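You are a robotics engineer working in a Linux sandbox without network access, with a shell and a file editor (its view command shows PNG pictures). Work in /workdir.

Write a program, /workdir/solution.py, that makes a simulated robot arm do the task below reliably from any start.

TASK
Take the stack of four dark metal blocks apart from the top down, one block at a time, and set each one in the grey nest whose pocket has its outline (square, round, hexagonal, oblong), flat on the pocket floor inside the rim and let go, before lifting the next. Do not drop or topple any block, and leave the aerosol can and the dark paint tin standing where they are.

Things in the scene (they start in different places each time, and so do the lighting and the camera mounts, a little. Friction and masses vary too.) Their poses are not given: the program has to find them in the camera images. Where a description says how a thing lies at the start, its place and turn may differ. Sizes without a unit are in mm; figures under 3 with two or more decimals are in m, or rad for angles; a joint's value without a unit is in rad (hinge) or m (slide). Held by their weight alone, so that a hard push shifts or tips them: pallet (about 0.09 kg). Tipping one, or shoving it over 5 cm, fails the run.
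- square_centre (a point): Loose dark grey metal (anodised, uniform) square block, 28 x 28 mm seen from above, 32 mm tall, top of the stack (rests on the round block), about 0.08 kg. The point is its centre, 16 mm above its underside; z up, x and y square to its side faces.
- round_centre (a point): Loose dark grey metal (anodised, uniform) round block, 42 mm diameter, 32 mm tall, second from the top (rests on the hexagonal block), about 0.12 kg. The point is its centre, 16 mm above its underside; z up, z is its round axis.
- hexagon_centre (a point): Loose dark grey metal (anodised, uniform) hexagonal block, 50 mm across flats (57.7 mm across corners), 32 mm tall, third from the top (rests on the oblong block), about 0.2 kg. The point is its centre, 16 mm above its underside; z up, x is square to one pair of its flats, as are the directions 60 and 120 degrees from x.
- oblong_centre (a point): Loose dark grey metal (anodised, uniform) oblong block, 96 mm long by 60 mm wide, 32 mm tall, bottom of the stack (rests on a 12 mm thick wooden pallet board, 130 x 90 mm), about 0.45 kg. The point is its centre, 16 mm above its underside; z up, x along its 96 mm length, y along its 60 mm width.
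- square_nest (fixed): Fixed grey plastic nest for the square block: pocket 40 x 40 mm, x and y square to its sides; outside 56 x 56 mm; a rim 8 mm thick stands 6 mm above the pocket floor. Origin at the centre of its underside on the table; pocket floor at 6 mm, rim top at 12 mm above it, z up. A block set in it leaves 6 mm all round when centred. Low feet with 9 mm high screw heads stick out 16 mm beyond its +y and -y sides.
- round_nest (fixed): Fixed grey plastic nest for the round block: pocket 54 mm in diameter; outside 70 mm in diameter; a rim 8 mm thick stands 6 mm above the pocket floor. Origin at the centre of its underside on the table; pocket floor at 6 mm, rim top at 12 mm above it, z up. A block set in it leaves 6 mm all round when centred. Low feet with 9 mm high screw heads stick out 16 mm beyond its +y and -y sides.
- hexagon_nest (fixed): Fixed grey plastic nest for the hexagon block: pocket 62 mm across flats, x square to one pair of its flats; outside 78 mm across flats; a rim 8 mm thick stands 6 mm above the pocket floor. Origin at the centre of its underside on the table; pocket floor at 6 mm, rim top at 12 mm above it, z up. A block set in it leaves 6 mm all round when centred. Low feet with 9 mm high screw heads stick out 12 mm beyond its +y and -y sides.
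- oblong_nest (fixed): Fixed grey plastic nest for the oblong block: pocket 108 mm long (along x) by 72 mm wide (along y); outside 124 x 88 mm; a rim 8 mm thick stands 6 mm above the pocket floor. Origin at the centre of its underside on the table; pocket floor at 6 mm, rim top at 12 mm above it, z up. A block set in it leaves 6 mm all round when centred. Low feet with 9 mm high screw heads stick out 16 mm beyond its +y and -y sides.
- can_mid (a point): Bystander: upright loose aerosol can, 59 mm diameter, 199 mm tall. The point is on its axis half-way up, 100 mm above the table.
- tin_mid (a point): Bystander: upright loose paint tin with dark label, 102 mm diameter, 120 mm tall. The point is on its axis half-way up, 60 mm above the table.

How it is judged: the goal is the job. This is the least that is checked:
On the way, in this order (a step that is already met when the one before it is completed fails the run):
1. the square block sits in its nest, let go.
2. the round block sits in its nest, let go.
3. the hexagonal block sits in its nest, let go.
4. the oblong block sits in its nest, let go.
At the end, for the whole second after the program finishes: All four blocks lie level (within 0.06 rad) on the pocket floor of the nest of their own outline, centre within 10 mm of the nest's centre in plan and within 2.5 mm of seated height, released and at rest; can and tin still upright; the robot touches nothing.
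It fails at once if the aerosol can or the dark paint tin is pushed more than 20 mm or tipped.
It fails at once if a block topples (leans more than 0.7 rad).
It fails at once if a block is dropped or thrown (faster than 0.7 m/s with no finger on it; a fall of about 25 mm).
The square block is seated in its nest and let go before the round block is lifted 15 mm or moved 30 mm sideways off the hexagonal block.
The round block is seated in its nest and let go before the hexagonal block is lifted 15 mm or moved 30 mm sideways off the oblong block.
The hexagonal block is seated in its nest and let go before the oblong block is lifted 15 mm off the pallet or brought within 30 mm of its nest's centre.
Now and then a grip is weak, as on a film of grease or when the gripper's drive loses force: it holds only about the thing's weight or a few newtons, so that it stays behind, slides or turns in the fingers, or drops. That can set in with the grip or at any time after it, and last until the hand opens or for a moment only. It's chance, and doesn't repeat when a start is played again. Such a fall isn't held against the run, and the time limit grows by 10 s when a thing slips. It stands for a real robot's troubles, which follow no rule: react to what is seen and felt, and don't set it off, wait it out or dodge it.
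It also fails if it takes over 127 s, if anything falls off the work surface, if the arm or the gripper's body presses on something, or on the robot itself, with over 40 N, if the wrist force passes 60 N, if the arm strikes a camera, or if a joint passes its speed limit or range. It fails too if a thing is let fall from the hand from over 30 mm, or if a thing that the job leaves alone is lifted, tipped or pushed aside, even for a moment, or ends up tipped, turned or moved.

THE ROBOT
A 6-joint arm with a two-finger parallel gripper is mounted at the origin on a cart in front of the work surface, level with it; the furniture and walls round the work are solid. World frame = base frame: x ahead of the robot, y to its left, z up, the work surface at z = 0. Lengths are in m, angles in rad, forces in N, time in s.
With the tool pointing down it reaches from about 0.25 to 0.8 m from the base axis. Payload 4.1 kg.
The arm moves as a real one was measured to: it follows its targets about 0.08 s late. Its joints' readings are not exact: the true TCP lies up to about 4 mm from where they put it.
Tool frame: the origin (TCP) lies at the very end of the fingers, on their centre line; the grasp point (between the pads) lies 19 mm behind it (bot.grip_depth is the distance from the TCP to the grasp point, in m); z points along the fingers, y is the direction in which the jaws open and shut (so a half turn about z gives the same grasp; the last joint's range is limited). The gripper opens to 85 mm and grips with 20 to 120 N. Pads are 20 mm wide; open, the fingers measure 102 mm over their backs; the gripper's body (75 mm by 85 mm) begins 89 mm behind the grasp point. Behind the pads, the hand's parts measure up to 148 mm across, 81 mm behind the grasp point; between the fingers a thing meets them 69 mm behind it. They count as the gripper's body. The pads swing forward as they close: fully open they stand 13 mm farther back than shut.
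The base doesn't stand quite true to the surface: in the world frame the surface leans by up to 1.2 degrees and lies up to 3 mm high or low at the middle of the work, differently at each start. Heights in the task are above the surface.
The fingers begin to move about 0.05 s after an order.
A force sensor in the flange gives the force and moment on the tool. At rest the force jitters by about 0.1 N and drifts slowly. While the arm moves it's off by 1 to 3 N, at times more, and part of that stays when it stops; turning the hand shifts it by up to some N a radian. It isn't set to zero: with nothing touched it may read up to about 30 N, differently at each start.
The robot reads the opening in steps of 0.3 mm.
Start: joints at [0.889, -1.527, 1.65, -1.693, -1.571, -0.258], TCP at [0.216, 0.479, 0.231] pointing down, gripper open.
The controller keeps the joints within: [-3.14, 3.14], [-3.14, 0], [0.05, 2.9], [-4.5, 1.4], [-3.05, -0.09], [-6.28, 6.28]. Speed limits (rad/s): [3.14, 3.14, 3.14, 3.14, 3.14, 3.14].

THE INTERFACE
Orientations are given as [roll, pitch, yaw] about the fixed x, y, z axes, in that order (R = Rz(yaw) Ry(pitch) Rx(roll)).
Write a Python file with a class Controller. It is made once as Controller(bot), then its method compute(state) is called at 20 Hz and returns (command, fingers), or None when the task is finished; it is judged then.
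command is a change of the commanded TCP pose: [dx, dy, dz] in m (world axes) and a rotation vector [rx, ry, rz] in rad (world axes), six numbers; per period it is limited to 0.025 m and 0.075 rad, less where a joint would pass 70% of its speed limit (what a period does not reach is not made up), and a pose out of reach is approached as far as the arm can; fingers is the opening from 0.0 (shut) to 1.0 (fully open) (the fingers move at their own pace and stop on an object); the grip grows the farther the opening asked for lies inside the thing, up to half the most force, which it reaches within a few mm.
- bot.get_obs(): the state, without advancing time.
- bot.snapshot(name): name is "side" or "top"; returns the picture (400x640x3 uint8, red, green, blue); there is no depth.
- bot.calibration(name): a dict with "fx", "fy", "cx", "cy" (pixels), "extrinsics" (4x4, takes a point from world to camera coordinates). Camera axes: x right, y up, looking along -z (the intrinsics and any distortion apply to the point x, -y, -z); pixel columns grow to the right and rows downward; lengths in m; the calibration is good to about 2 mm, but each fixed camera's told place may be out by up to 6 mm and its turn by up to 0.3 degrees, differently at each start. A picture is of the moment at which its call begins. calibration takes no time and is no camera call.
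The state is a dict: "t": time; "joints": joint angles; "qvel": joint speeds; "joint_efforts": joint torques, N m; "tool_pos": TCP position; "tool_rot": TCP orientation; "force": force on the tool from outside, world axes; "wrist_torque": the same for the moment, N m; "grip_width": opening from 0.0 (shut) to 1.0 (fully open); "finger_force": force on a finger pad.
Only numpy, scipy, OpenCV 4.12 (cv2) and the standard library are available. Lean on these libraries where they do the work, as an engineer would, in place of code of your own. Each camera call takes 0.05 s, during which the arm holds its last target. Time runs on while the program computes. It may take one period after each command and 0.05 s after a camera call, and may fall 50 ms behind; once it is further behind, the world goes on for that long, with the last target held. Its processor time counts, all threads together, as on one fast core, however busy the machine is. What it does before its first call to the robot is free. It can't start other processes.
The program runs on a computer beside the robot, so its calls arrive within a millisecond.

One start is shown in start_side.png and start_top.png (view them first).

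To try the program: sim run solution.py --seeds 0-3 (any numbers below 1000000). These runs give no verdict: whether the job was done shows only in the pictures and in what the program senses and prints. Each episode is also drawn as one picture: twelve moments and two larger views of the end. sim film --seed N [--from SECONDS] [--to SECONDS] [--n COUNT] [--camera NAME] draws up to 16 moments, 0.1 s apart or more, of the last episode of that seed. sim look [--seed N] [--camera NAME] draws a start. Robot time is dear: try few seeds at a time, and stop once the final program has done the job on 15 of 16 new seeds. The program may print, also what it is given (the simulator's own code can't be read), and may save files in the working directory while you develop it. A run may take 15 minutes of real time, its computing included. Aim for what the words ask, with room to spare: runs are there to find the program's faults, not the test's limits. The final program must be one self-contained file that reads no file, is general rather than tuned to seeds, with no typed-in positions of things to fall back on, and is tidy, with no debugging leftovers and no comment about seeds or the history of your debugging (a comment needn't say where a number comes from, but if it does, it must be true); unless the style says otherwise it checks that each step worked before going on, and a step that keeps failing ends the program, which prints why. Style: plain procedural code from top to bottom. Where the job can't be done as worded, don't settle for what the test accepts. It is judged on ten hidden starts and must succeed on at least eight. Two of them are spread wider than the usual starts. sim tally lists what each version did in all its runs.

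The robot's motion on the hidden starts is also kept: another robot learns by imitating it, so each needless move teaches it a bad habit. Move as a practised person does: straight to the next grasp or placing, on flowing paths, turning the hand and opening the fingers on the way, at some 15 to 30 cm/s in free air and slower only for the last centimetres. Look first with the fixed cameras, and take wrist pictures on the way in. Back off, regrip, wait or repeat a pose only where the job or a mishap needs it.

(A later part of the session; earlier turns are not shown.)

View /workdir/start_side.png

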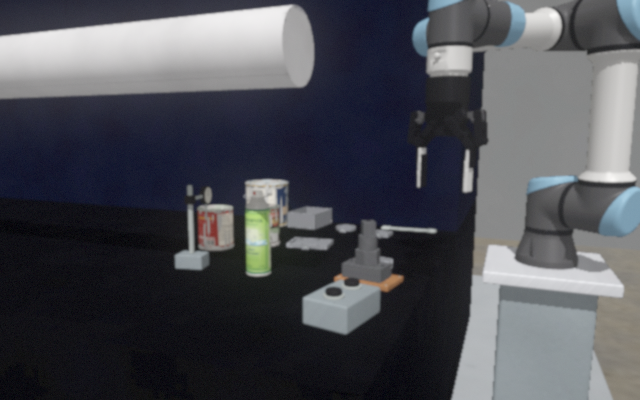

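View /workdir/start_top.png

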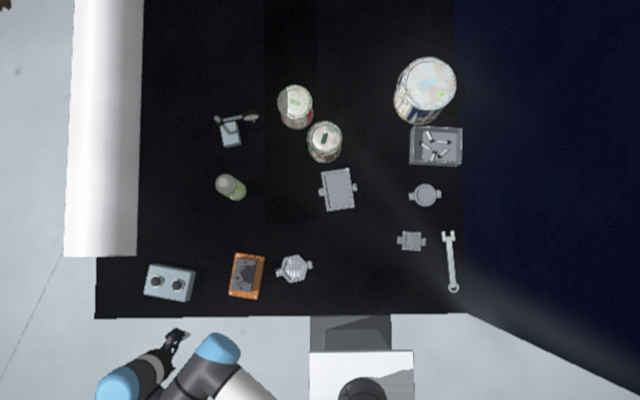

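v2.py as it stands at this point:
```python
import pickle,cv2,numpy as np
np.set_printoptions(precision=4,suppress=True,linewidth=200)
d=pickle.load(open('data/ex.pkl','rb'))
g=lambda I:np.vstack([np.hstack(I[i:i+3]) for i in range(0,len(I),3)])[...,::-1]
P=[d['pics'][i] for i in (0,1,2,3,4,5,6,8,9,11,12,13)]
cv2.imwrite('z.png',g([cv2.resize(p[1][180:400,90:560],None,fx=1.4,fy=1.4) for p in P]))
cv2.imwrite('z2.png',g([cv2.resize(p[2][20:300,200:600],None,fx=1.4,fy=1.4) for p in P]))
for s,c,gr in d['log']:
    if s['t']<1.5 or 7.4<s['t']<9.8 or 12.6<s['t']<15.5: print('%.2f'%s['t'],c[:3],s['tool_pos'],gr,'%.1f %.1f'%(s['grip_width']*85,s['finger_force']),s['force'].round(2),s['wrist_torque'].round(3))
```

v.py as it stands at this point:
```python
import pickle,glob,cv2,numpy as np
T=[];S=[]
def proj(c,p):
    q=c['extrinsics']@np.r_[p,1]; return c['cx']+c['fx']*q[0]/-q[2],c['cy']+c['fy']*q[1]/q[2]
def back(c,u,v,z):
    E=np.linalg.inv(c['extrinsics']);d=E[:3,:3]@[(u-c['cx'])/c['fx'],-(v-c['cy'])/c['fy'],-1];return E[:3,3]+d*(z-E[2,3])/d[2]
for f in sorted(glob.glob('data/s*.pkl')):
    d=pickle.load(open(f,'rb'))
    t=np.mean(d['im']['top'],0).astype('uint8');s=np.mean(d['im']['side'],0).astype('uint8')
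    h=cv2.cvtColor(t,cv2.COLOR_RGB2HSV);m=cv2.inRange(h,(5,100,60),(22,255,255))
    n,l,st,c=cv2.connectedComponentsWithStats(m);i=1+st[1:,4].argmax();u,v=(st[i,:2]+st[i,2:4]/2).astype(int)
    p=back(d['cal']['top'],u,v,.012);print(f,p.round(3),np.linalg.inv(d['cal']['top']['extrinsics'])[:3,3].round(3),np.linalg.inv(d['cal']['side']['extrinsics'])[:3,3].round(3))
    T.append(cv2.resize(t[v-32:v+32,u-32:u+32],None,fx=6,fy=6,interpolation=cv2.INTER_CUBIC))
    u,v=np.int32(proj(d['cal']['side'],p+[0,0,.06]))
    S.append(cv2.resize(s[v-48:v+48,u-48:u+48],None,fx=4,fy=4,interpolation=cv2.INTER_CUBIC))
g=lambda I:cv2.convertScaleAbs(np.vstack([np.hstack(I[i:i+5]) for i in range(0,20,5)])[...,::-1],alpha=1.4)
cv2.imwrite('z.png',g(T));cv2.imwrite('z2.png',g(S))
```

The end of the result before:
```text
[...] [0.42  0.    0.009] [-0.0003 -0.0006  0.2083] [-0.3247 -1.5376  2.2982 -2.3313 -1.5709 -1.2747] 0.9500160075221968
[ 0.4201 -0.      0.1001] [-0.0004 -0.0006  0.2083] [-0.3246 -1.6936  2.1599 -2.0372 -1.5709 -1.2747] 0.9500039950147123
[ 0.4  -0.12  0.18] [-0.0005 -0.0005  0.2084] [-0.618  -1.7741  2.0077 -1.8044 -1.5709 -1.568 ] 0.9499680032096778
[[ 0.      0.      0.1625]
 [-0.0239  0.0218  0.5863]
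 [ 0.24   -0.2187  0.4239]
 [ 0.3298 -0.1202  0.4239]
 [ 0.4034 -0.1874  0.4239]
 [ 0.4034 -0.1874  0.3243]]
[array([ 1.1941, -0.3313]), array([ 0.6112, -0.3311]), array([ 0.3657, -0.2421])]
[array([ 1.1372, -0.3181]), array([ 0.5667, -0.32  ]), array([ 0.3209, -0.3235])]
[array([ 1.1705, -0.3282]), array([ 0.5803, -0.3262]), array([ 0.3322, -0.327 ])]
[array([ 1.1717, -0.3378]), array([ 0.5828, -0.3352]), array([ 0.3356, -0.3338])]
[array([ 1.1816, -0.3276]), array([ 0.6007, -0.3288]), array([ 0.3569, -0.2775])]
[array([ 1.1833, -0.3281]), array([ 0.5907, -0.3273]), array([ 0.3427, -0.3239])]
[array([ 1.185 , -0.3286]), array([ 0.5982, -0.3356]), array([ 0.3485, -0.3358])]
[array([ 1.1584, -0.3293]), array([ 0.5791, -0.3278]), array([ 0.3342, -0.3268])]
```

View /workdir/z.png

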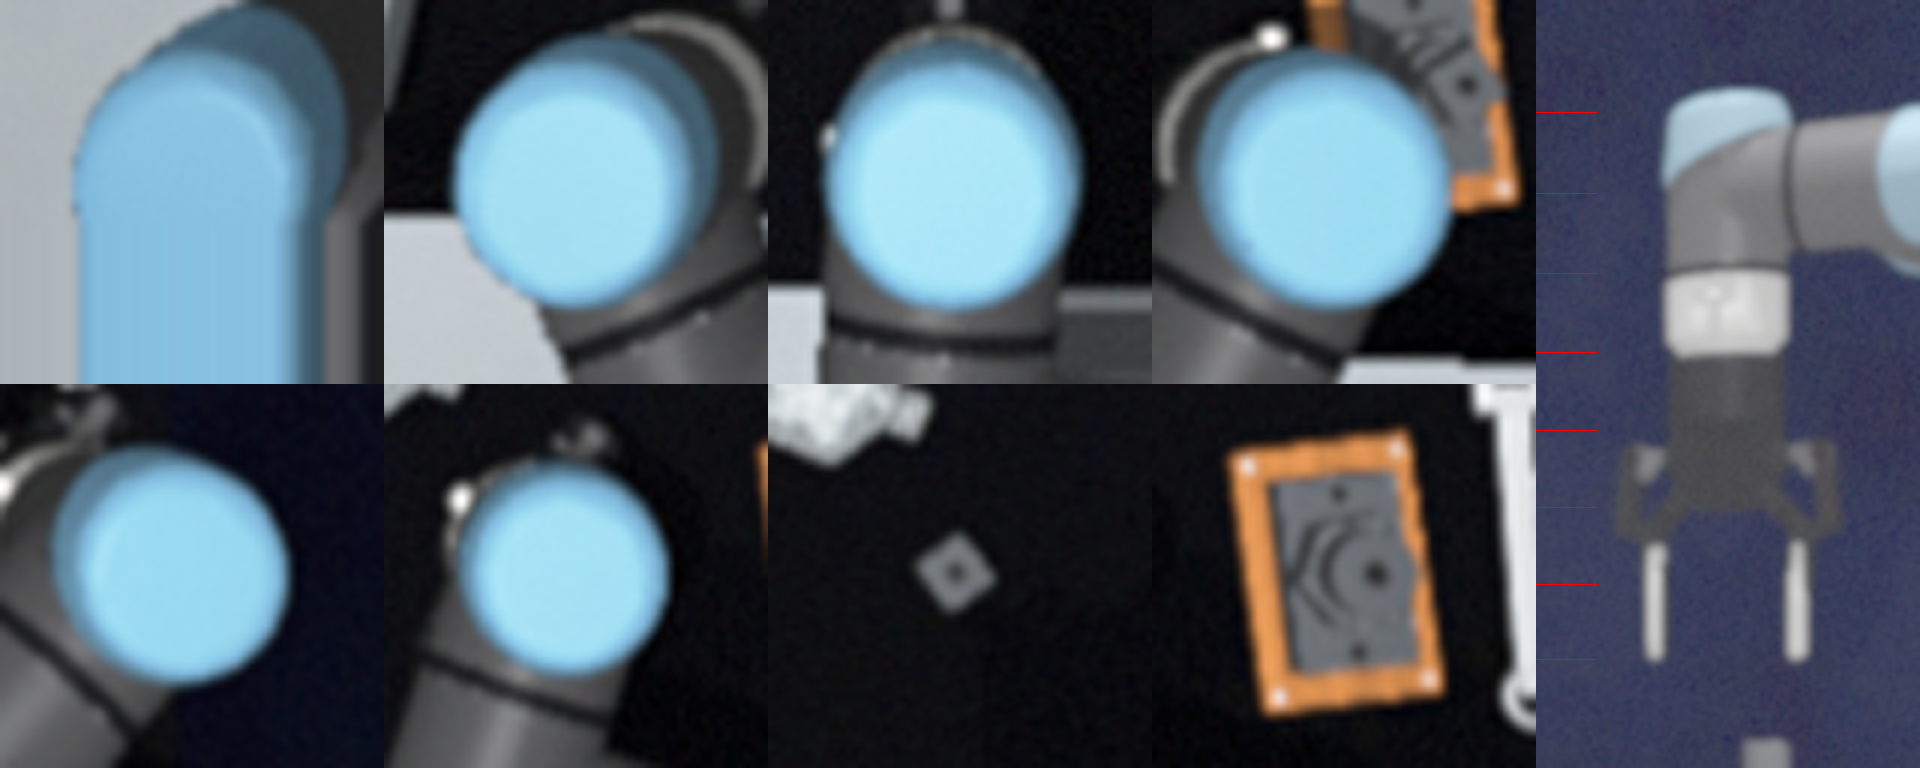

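```bash
cd /workdir; cat > p1.py <<'E'
"""Take a stack of four blocks apart and set each block in the nest of its outline.

All things are found in the top camera's pictures. That camera's told pose is less exact than
the pockets allow, so it is corrected against the blue cap of the arm's wrist, which lies on the
tool axis. Heights are found by touch.

A "seen" pose is (x, y, yaw) as the told camera gives it for a level surface at z = 0;
to_robot() turns it into the place the arm must be sent to.
"""
import cv2
import numpy as np
from scipy.ndimage import gaussian_filter1d, map_coordinates
from scipy.optimize import least_squares
from scipy.spatial.transform import Rotation

cv2.setNumThreads(1)

# Outlines: the distances of evenly turned sides from the centre, the first side facing +x.
ORDER = ["square", "round", "hexagon", "oblong"]
BLOCK = {"square": [.014] * 4, "round": [.0208] * 16, "hexagon": [.025] * 6, "oblong": [.048, .030] * 2}
NEST = {"square": [.028] * 4, "round": [.0348] * 16, "hexagon": [.039] * 6, "oblong": [.062, .044] * 2}
PALLET = [.065, .045] * 2
FOOT_REACH = {"square": .044, "round": .051, "hexagon": .057, "oblong": .060}
FOOT_HALF_WIDTH = .011
MARKS = {"square": [0.], "round": [0.], "hexagon": [0.], "oblong": [-.039, .039]}  # dark dots, along x
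SYMMETRY = {"square": np.pi / 2, "round": np.pi / 8, "hexagon": np.pi / 3, "oblong": np.pi}
GRIP_WIDTH = {"square": .028, "round": .042, "hexagon": .050, "oblong": .060}
GRIP_TURN = {"square": 0., "round": 0., "hexagon": np.pi / 2, "oblong": 0.}  # hand yaw less block yaw
BLOCK_HEIGHT, PALLET_HEIGHT, RIM_HEIGHT, FLOOR_HEIGHT, TALLEST = .032, .012, .012, .006, .2

# The part of the surface that is searched, and the cell size of its plan view.
AREA_LOW, AREA_HIGH, CELL = np.array([.27, -.33]), np.array([.90, .58]), .003


class Failure(Exception):
    """A step that cannot be done; the message says why."""


# ---------------------------------------------------------------- geometry

def unit(angle):
    return np.stack([np.cos(angle), np.sin(angle)], -1)


def turn(points, angle):
    return np.asarray(points) @ np.array([unit(angle), unit(angle + np.pi / 2)])


def wrap(angle, period):
    return (angle + period / 2) % period - period / 2


def at_height(xy, z):
    xy = np.asarray(xy, float)
    return np.concatenate([xy, np.broadcast_to(z, xy.shape[:-1])[..., None]], -1)


def side_normals(outline, yaw):
    return unit(yaw + np.arange(len(outline)) * 2 * np.pi / len(outline))


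def corners(outline, pose=(0., 0., 0.)):
    normals = side_normals(outline, pose[2])
    pairs = np.stack([normals, np.roll(normals, -1, 0)], 1)
    distances = np.stack([outline, np.roll(outline, -1)], 1)
    return np.linalg.solve(pairs, distances[..., None])[..., 0] + pose[:2]


def outside(outline, pose, xy):
    """How far points lie outside an outline (negative inside)."""
    return ((xy - pose[:2]) @ side_normals(outline, pose[2]).T - outline).max(-1)


def read_camera(bot):
    told = bot.calibration("top")
    extrinsics = np.asarray(told["extrinsics"])
    lens = np.array([[told["fx"], 0, told["cx"]], [0, told["fy"], told["cy"]], [0, 0, 1]])
    return {"matrix": lens @ np.diag([1, -1, -1]) @ extrinsics[:3, :3],
            "eye": np.linalg.inv(extrinsics)[:3, 3]}


def project(camera, points):
    q = (points - camera["eye"]) @ camera["matrix"].T
    return q[..., :2] / q[..., 2:]


def unproject(camera, pixels, z):
    rays = at_height(pixels, 1.) @ np.linalg.inv(camera["matrix"]).T
    return camera["eye"][:2] + rays[..., :2] / rays[..., 2:] * (z - camera["eye"][2])


def sample(channel, pixels):
    return map_coordinates(channel, [pixels[..., 1], pixels[..., 0]], order=1, mode="nearest")


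def plan_grid(cell):
    axes = [np.arange(low, high, cell) for low, high in zip(AREA_LOW, AREA_HIGH)]
    return np.stack(np.meshgrid(*axes), -1)


def plan_view(camera, channel, z):
    """The picture laid out on the level z: columns along x, rows along y."""
    cell_to_ray = np.column_stack([[CELL, 0, 0], [0, CELL, 0], [*AREA_LOW, z] - camera["eye"]])
    size = tuple(int(n) for n in (AREA_HIGH - AREA_LOW) / CELL)
    return cv2.warpPerspective(channel, camera["matrix"] @ cell_to_ray, size,
                               flags=cv2.INTER_LINEAR | cv2.WARP_INVERSE_MAP)


# ---------------------------------------------------------------- nests, pallet, bystanders, wrist

def match_outline(plan, outline, period, foot_reach=None):
    """Best (score, pose) of a filled outline with an empty margin in a plan-view mask."""
    radius = int(max(np.linalg.norm(corners(outline), axis=1).max(), foot_reach or 0) / CELL) + 5
    cells = np.stack(np.meshgrid(*[np.arange(-radius, radius + 1) * CELL] * 2), -1)
    padded = cv2.copyMakeBorder(plan, *[radius] * 4, cv2.BORDER_CONSTANT)
    best = (-np.inf, None)
    for yaw in np.linspace(-period / 2, period / 2, int(period / .2), endpoint=False):
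        local = turn(cells, -yaw)
        gap = outside(outline, np.zeros(3), local)
        if foot_reach:
            gap = np.minimum(gap, outside([FOOT_HALF_WIDTH, foot_reach] * 2, np.zeros(3), local))
        inner = (gap < 0) * np.where(gap > -.009, 1., .4)
        margin = (gap > .002) & (gap < .011)
        template = np.float32(inner / inner.sum() - margin / margin.sum())
        _, score, _, cell = cv2.minMaxLoc(cv2.matchTemplate(padded, template, cv2.TM_CCORR))
        if score > best[0]:
            best = (score, np.array([*(AREA_LOW + np.array(cell) * CELL), yaw]))
    return best


def fit_edges(channel, model, start):
    """Fit model(p) -> (pixels, outward normals) to where the channel falls off.

    Returns p and the share of the points that lie on an edge."""
    p = np.array(start, float)
    for reach in (4, 2.5, 2):
        pixels, normals = model(p)
        steps = np.arange(-reach, reach + .01, .25)
        profiles = sample(channel, pixels[:, None] + normals[:, None] * steps[:, None])
        fall = np.maximum(-np.diff(profiles), 0)
        weight = np.maximum(fall - .3 * fall.max(1, keepdims=True), 0) + 1e-9
        offsets = weight @ (steps[1:] - .125) / weight.sum(1)
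        found = fall.sum(1) > 14
        if found.mean() < .3:
            return p, 0.
        slopes = [((model(p + d)[0] - pixels) * normals).sum(1) / 1e-4 for d in 1e-4 * np.eye(len(p))]
        design = np.column_stack(slopes + [np.ones(len(pixels))])[found]
        fit = least_squares(lambda x: design @ x - offsets[found], np.zeros(len(p) + 1),
                            lambda x: design.copy(), loss="soft_l1", f_scale=.2, x_scale="jac")
        p += fit.x[:-1]
    return p, (np.abs(fit.fun) < .7).sum() / len(pixels)


def refine_outline(camera, channel, outline, pose, height, has_feet):
    ends = corners(outline)
    along = np.linspace(0, 1, 64 // len(outline) + 4)[2:-2, None, None]
    points = (ends * along + np.roll(ends, 1, 0) * (1 - along)).reshape(-1, 2)
    facing = np.tile(side_normals(outline, 0.), (len(along), 1))
    if has_feet:
        keep = np.abs(points[:, 0]) > FOOT_HALF_WIDTH + .004
        points, facing = points[keep], facing[keep]

    def model(p):
        xy, out = turn(points, p[2]) + p[:2], turn(facing, p[2])
        wall_seen = ((camera["eye"][:2] - xy) * out).sum(1) > 0
        z = np.where(wall_seen, .6 * height, height)  # a dim wall moves the edge part of the way down
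        pixels = project(camera, at_height(xy, z))
        normals = project(camera, at_height(xy + .001 * out, z)) - pixels
        return pixels, normals / np.linalg.norm(normals, axis=1, keepdims=True)

    return fit_edges(channel, model, pose)


def brightness(picture):
    """How much brighter each pixel is than the dark surface around it."""
    grey = picture[..., :2].mean(2)
    ground = cv2.morphologyEx(cv2.blur(grey, (5, 5)), cv2.MORPH_OPEN, np.ones((75, 75), np.uint8))
    return grey - ground


def is_wood(picture):
    red, green, blue = cv2.split(picture)
    return (red > 1.5 * blue + 8) & (red > 1.2 * green)


def find_nests(camera, picture):
    light = brightness(picture)
    plan = plan_view(camera, np.float32((light > 28) & ~is_wood(picture)), RIM_HEIGHT)
    nests = {}
    for name in reversed(ORDER):
        score, pose = match_outline(plan, NEST[name], np.pi, FOOT_REACH[name])
        pose, share = refine_outline(camera, light, NEST[name], pose, RIM_HEIGHT, True)
        DBG("nest", name, score, share, pose)
        if score < .5 or share < .5:
            raise Failure(f"the {name} nest is not to be seen")
        nests[name] = pose
        cv2.fillConvexPoly(plan, np.int32((corners(NEST[name], pose) - AREA_LOW) / CELL), 0)
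    return nests


def find_pallet(camera, picture):
    wood = cv2.morphologyEx(np.uint8(is_wood(picture)), cv2.MORPH_CLOSE, np.ones((5, 5), np.uint8))
    plan = plan_view(camera, wood, PALLET_HEIGHT)
    contours, _ = cv2.findContours(plan, cv2.RETR_EXTERNAL, cv2.CHAIN_APPROX_SIMPLE)
    if not contours:
        raise Failure("the pallet is not to be seen")
    centre, size, angle = cv2.minAreaRect(max(map(cv2.convexHull, contours), key=cv2.contourArea))
    yaw = wrap(np.radians(angle + 90 * (size[0] < size[1])), np.pi)
    pose = [*(AREA_LOW + np.array(centre) * CELL), yaw]
    pose, share = refine_outline(camera, picture[..., 0], PALLET, pose, PALLET_HEIGHT, False)
    DBG("pallet", share, pose)
    if share < .5:
        raise Failure("the pallet is not to be seen")
    return pose


def silhouette(camera, shape, outline, pose, bottom, top, grow):
    """Mask of the pixels that an upright prism covers, grown sideways by grow."""
    ring = corners(np.add(outline, grow), pose)
    pixels = project(camera, np.vstack([at_height(ring, bottom), at_height(ring, top)]))
    return cv2.fillConvexPoly(np.zeros(shape, np.uint8), cv2.convexHull(np.int32(pixels.round())), 1) > 0


def find_bystanders(camera, picture, nests, pallet):
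    """Posts (x, y, top) for all else on the surface, each as tall as its silhouette allows."""
    mask = brightness(picture) > 18
    for name, pose in nests.items():
        mask &= ~silhouette(camera, mask.shape, NEST[name], pose, 0, RIM_HEIGHT, .006)
        mask &= ~silhouette(camera, mask.shape, [FOOT_HALF_WIDTH, FOOT_REACH[name]] * 2, pose, 0, RIM_HEIGHT, .006)
    mask &= ~silhouette(camera, mask.shape, PALLET, pallet, 0, PALLET_HEIGHT, .006)
    mask &= ~silhouette(camera, mask.shape, BLOCK["round"], pallet, 0, PALLET_HEIGHT + 4 * BLOCK_HEIGHT, .012)
    mask = cv2.morphologyEx(np.uint8(mask), cv2.MORPH_CLOSE, np.ones((3, 3), np.uint8))
    contours, _ = cv2.findContours(mask, cv2.RETR_CCOMP, cv2.CHAIN_APPROX_SIMPLE)
    for contour in contours:
        if cv2.contourArea(contour) < 400:  # dark spots on labels
            cv2.drawContours(mask, [contour], 0, 1, cv2.FILLED)
    mask = cv2.morphologyEx(mask, cv2.MORPH_OPEN, cv2.getStructuringElement(cv2.MORPH_ELLIPSE, (15, 15)))
    xy = plan_grid(.008).reshape(-1, 2)
    top = np.full(len(xy), -1.)
    standing = np.arange(len(xy))
    for z in np.linspace(0, TALLEST, 21):
        standing = standing[sample(mask, project(camera, at_height(xy[standing], z))) > 0]
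        top[standing] = z
    return at_height(xy, top + .01)[top > .015]


def wrist_heading(tcp):
    """Direction of the arm's plane, seen from above, when the tool points down at tcp."""
    return np.arctan2(tcp[1], tcp[0]) - np.arcsin(WRIST_OFFSET / np.hypot(tcp[0], tcp[1]))


def find_cap(camera, picture, tcp):
    """Pixel of the middle of the wrist's blue cap, or None."""
    angles = np.linspace(0, 2 * np.pi, 48, endpoint=False)
    skirt = CAP_SKIRT[0] - CAP_SKIRT[1] * np.cos(angles - wrist_heading(tcp))
    rings = np.vstack([at_height(CAP_RADII[0] * unit(angles), CAP_HEIGHT),
                       at_height(CAP_RADII[1] * unit(angles), skirt)])
    pixels, normals = project(camera, tcp + rings), unit(angles)
    rim = pixels[(pixels @ normals.T).argmax(0)]
    blue = np.minimum(picture[..., 1], picture[..., 2]) - picture[..., 0]
    shift, _ = fit_edges(blue, lambda p: (rim + p, normals), [0, 0])
    shift, share = fit_edges(blue, lambda p: (rim + p, normals), shift)
    DBG("cap", tcp, shift, share)
    return project(camera, tcp + [0, 0, CAP_HEIGHT]) + shift if share > .7 else None


# ---------------------------------------------------------------- blocks

def cut_patch(camera, picture, centre, radius):
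    """A square piece of the picture around a point, with its lines of sight at twice the resolution."""
    pixel_size = (camera["eye"][2] - centre[2]) / np.sqrt(abs(np.linalg.det(camera["matrix"])))
    half = int(radius / pixel_size)
    u, v = np.clip(project(camera, centre), half, np.array(picture.shape[1::-1]) - half).astype(int)
    fine = np.arange(-2 * half, 2 * half) / 2 - .25
    pixels = np.stack(np.meshgrid(u + fine, v + fine), -1).reshape(-1, 2)
    ground = unproject(camera, pixels, 0.)
    return {"colours": picture[v - half:v + half, u - half:u + half].reshape(-1, 3), "size": 2 * half,
            "ground": np.float32(ground.T.copy()), "slope": np.float32((unproject(camera, pixels, 1.) - ground).T.copy()),
            "eye": camera["eye"], "drawn": {}}


def cover(gap):
    """Soft mask of where gap is negative."""
    return np.clip(.5 - gap / .0018, 0, 1)


def swept_cover(outline, pose, xy, sweep):
    """Soft mask of the points (2 x n) that an outline passes over when moved by sweep."""
    across = unit(np.arctan2(sweep[1], sweep[0]) + np.array([.5, -.5]) * np.pi)
    normals = np.vstack([side_normals(outline, pose[2]), across])
    limits = (normals @ corners(outline, pose).T).max(1) + np.maximum(normals @ sweep, 0)
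    return cover((np.float32(normals) @ xy - np.float32(limits)[:, None]).max(0))


def draw_block(patch, name, pose, top):
    """A block's masks: all of it, and layers for its top, walls, bevels and marks."""
    key = (name, *pose, top)
    if key not in patch["drawn"]:
        outline = BLOCK[name]
        xy = patch["ground"] + np.float32(top) * patch["slope"]
        normals = np.float32(side_normals(outline, pose[2]))
        gaps = normals @ xy - np.float32(normals @ pose[:2] + outline)[:, None]
        gap = gaps.max(0)
        nearest = np.maximum(gaps - gap + .002, 0)
        facing = normals.T @ nearest / nearest.sum(0)
        face = cover(gap)
        whole = swept_cover(outline, pose, xy, (patch["eye"][:2] - pose[:2])
                            * BLOCK_HEIGHT / (patch["eye"][2] - top + BLOCK_HEIGHT))
        wall, bevel = whole - face, face - cover(gap + .0015)
        marks = sum(cover(np.hypot(*(xy - np.float32(pose[:2] + x * unit(pose[2]))[:, None])) - (.003 if x else .004))
                    for x in MARKS[name])
        patch["drawn"][key] = whole, np.vstack([face, wall, wall * facing, bevel, bevel * facing, marks])
    return patch["drawn"][key]


def draw_shadow(patch, name, pose, top, level, light):
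    """A block's shadow on a lower level; light is how far a shadow runs per unit of height."""
    key = (name, *pose, top, level, *light)
    if key not in patch["drawn"]:
        xy = patch["ground"] + np.float32(level) * patch["slope"]
        foot = np.array([*(pose[:2] + light * (top - BLOCK_HEIGHT - level)), pose[2]])
        patch["drawn"][key] = swept_cover(BLOCK[name], foot, xy, light * BLOCK_HEIGHT)
    return patch["drawn"][key]


def misfit(patch, backdrop, pile, light):
    """Picture less a drawing of pile [(name, pose, top), lowest first], shaded to suit it best."""
    behind = np.vstack([backdrop, np.zeros((10, backdrop.shape[1]), np.float32)])
    layers, shade = behind[-10:-2], behind[-2:]
    for i, (name, pose, top) in enumerate(pile):
        if light.any():
            shadow = np.max([draw_shadow(patch, *block, top - BLOCK_HEIGHT, light) for block in pile[i:]], 0)
            shade[min(i, 1)] += shadow * (draw_block(patch, *pile[i - 1])[1][0] if i else backdrop[0])
        whole, own = draw_block(patch, name, pose, top)
        behind *= 1 - whole
        layers += own
    n = patch["size"]
    if "optics" not in patch:
        spread = lambda sigma: gaussian_filter1d(np.eye(2 * n), 2 * sigma, 0, mode="nearest")
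        optics = (1 + SHARPENING) * spread(BLUR[0]) - SHARPENING * spread(BLUR[1])
        patch["optics"] = np.float32(optics[::2] + optics[1::2]) / 2
    basis = (patch["optics"] @ behind.reshape(-1, 2 * n, 2 * n) @ patch["optics"].T).reshape(-1, n * n).astype(float)
    shades = np.linalg.solve(basis @ basis.T + .003 * np.eye(len(basis)), basis @ patch["colours"])
    return (patch["colours"] - basis.T @ shades).ravel()


def fit_pile(patch, backdrop, pile, light, free, spread):
    """Fit the poses of the last `free` blocks of a pile, and the light if it is None.

    Returns the pile, the light and what is left unexplained (grey levels)."""
    def unpack(x):
        moved = [(name, pose, top) for (name, _, top), pose in zip(pile[-free:], x[2:].reshape(-1, 3))]
        return pile[:-free] + moved, x[:2]

    def residual(x):
        left = misfit(patch, backdrop, *unpack(x))
        return left / (1 + (left / 8) ** 2) ** .25

    def best_of(x, index, changes):
        trials = np.tile(x, (len(changes) + 1, 1))
        trials[1:, index] += changes
        return min(trials, key=lambda trial: np.square(residual(trial)).sum())

    def descend(x, index, rounds):
        steps = np.r_[.02, .02, [.0004, .0004, .03] * free]
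        for _ in range(rounds):
            left = residual(x)
            slopes = np.array([residual(x + steps * (np.arange(len(x)) == i)) - left for i in index])
            change = -np.linalg.solve(slopes @ slopes.T + np.eye(len(index)), slopes @ left) * steps[index]
            x = best_of(x, index, np.outer([1, 2], change))
        return x

    x = np.concatenate([np.zeros(2) if light is None else light] + [pose for _, pose, _ in pile[-free:]])
    slots = [(2 + 3 * i, name) for i, (name, _, _) in enumerate(pile[-free:])]
    index = [0, 1] * (light is None) + [i + k for i, name in slots for k in range(2 if name == "round" else 3)]
    ring = lambda count: unit(np.arange(count) * 2 * np.pi / count)
    for scale in (1., .5):
        if light is None:
            x = best_of(x, [0, 1], np.vstack([.15 * ring(6), .4 * ring(10), .8 * ring(12)]) * scale)
        for i, name in slots:
            x = best_of(x, [i, i + 1], scale * spread * np.vstack([.5 * ring(6), ring(12)]))
            if name != "round":
                x = best_of(x, [i + 2], np.arange(.17, SYMMETRY[name] - .1, .17)[:, None])
        x = descend(x, index, 3)
    return *unpack(x), np.sqrt(np.square(residual(x)).mean())


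def pallet_backdrop(patch, pallet):
    board = cover(outside(PALLET, pallet, (patch["ground"] + PALLET_HEIGHT * patch["slope"]).T))
    return np.float32([board, 1 - board])


def find_stack(camera, picture, pallet):
    """The pile of blocks on the pallet, lowest first, and the light."""
    tops = PALLET_HEIGHT + BLOCK_HEIGHT * np.arange(1, 5)
    metal = picture[..., 2] - picture[..., 0]
    oblong, share = refine_outline(camera, metal, BLOCK["oblong"], pallet, tops[0], False)
    pile = [(name, oblong, top) for name, top in zip(reversed(ORDER), tops)]
    patch = cut_patch(camera, picture, at_height(oblong[:2], tops[1] + .01), .048)
    pile, light, left = fit_pile(patch, pallet_backdrop(patch, pallet), pile, None, 3, .006)
    DBG("stack", share, left, light, [np.r_[(p[:2]-pallet[:2])*1000, wrap(p[2]-pallet[2],SYMMETRY[n])].round(2) for n,p,t in pile])
    global LAST; LAST = patch, pallet_backdrop(patch, pallet), pile, light
    return pile, light

WRIST_OFFSET=.1333
CAP_HEIGHT, CAP_RADII, CAP_SKIRT = .355, (.036,.039), (.32,.02)
BLUR, SHARPENING = (.7,1.5), .5
def DBG(*a): print(*[np.round(x,4) if isinstance(x,(float,np.ndarray,np.floating)) else x for x in a])
E
cat > t1.py <<'E'
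import os;os.environ['OPENBLAS_NUM_THREADS']='1'
import pickle,glob,time,cv2,numpy as np,p1 as P
np.set_printoptions(precision=4,suppress=True,linewidth=200)
class B:
    def __init__(s,d):s.d=d
    def calibration(s,n):return s.d['cal'][n]
d=pickle.load(open('data/ex.pkl','rb'));cam=P.read_camera(B(d))
for s,t,_ in d['pics']:P.find_cap(cam,np.float32(t),s['tool_pos'])
T=[];O=[];L=[]
for f in sorted(glob.glob('data/s*.pkl')):
    d=pickle.load(open(f,'rb'));cam=P.read_camera(B(d));im=np.float32(np.mean(d['im']['top'][:2],0));print(f)
    t0=time.time();n=P.find_nests(cam,im);pl=P.find_pallet(cam,im);by=P.find_bystanders(cam,im,n,pl);t1=time.time()
    pile,l=P.find_stack(cam,im,pl);print('time',t1-t0,time.time()-t1,len(by))
    pa=P.LAST[0];k=pa['size'];a=pa['colours'].reshape(k,k,3);b=a-P.misfit(*P.LAST).reshape(k,k,3);pa['drawn']={};L.append(P.LAST)
    T.append(np.hstack([cv2.resize(np.float32(x),(240,240),interpolation=cv2.INTER_CUBIC) for x in(a,b)]))
    o=im.copy()
    for p in by:
        u,v=P.project(cam,np.r_[p[:2],0]).astype(int);o[v,u]=(255,0,0) if p[2]>.17 else (255,255,0) if p[2]>.1 else (0,0,255)
    for k,p in n.items():cv2.polylines(o,[np.int32(P.project(cam,P.at_height(P.corners(P.NEST[k],p),.012))*16)],1,(0,255,0),1,8,4)
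    O.append(o[80:340,130:500])
pickle.dump(L,open('L.pkl','wb'))
cv2.imwrite('z.png',np.vstack([np.hstack(T[i:i+4]) for i in range(0,20,4)])[...,::-1]*1.5)
cv2.imwrite('z2.png',np.vstack([np.hstack(O[i:i+5]) for i in range(0,20,5)])[...,::-1])
E
python3 t1.py
```

View /workdir/z.png

View /workdir/z2.png

```text
cap [0.2159 0.4785 0.2311] [-1.8005 -0.4903] 0.6458
cap [0.36 0.3  0.22] [-1.2885 -1.2668] 0.9375
cap [0.38 0.1  0.22] [-0.9903 -0.6978] 0.9792
cap [ 0.4  -0.05  0.2 ] [-0.7254 -0.7593] 0.9792
cap [ 0.404  -0.1869  0.18  ] [-0.445 -0.714] 0.9583
cap [ 0.404  -0.1869  0.116 ] [-0.6261 -0.6857] 1.0
cap [ 0.4043 -0.1873  0.1166] [-0.8126 -0.3745] 0.9583
cap [ 0.404  -0.1869  0.17  ] [-0.5455 -0.7949] 0.9583
cap [0.42 0.   0.17] [-0.6757 -0.9045] 1.0
cap [0.42 0.   0.03] [-0.5904 -0.3939] 1.0
cap [ 0.421  -0.0003  0.0101] [-0.7089  0.0686] 1.0
cap [0.42  0.    0.009] [-0.5352 -0.4103] 1.0
cap [ 0.4201 -0.      0.1001] [-0.6769 -0.6385] 1.0
cap [ 0.4  -0.12  0.18] [-0.651  -0.6969] 1.0
data/s000.pkl
nest oblong 0.7647 1.0 [ 0.5725  0.2797 -0.2399]
nest hexagon 0.8211 1.0 [ 0.5199  0.0689 -0.3791]
nest round 0.8646 1.0 [ 0.6623 -0.1403 -0.0083]
nest square 0.8145 1.0 [ 0.3925  0.251  -0.5984]
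pallet 1.0 [ 0.4048 -0.1878  0.1199]
stack 0.9531 5.0268 [0.0318 0.0282] [array([ 1.68,  2.3 , -0.01]), array([3.5 , 3.26, 0.07]), array([ 3.63,  2.09, -0.01]), array([5.37, 2.42, 0.43])]
time 0.14658379554748535 0.41486620903015137 910
data/s001.pkl
nest oblong 0.8241 1.0 [0.456  0.4206 0.5546]
nest hexagon 0.8293 1.0 [ 0.4821  0.1817 -0.0456]
nest round 0.8902 1.0 [ 0.5798  0.2427 -0.3606]
nest square 0.8401 1.0 [ 0.6887 -0.0013  0.0436]
pallet 0.9844 [ 0.5247 -0.0697  0.2958]
stack 0.9219 8.2625 [-0.1326  0.2161] [array([-1.19,  4.82,  0.03]), array([-1.53,  1.94, -0.5 ]), array([1.63, 2.23, 0.03]), array([0.49, 1.28, 0.5 ])]
time 0.1395869255065918 0.39426302909851074 939
data/s002.pkl
nest oblong 0.7926 1.0 [ 0.4329  0.1173 -0.1727]
nest hexagon 0.8235 1.0 [ 0.6614 -0.1902  0.1579]
nest round 0.8503 1.0 [ 0.4161  0.3554 -0.4204]
nest square 0.8114 1.0 [ 0.5382 -0.054  -0.4252]
pallet 1.0 [ 0.608   0.1453 -0.5638]
stack 1.0 5.6879 [-0.0337 -0.5235] [array([ 4.77, -0.54,  0.05]), array([ 5.18, -0.56, -0.19]), array([5.87, 1.07, 0.05]), array([5.33, 0.84, 0.46])]
time 0.1436479091644287 0.6267950534820557 900
data/s003.pkl
nest oblong 0.7652 1.0 [ 0.4749 -0.0543  0.243 ]
nest hexagon 0.7919 1.0 [ 0.4675  0.0948 -0.3076]
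nest round 0.7977 0.4318 [ 0.6787 -0.0304 -0.497 ]
Traceback (most recent call last):
  File "/workdir/t1.py", line 12, in <module>
    t0=time.time();n=P.find_nests(cam,im);pl=P.find_pallet(cam,im);by=P.find_bystanders(cam,im,n,pl);t1=time.time()
                     ~~~~~~~~~~~~^^^^^^^^
  File "/workdir/p1.py", line 195, in find_nests
    raise Failure(f"the {name} nest is not to be seen")
p1.Failure: the round nest is not to be seen
```

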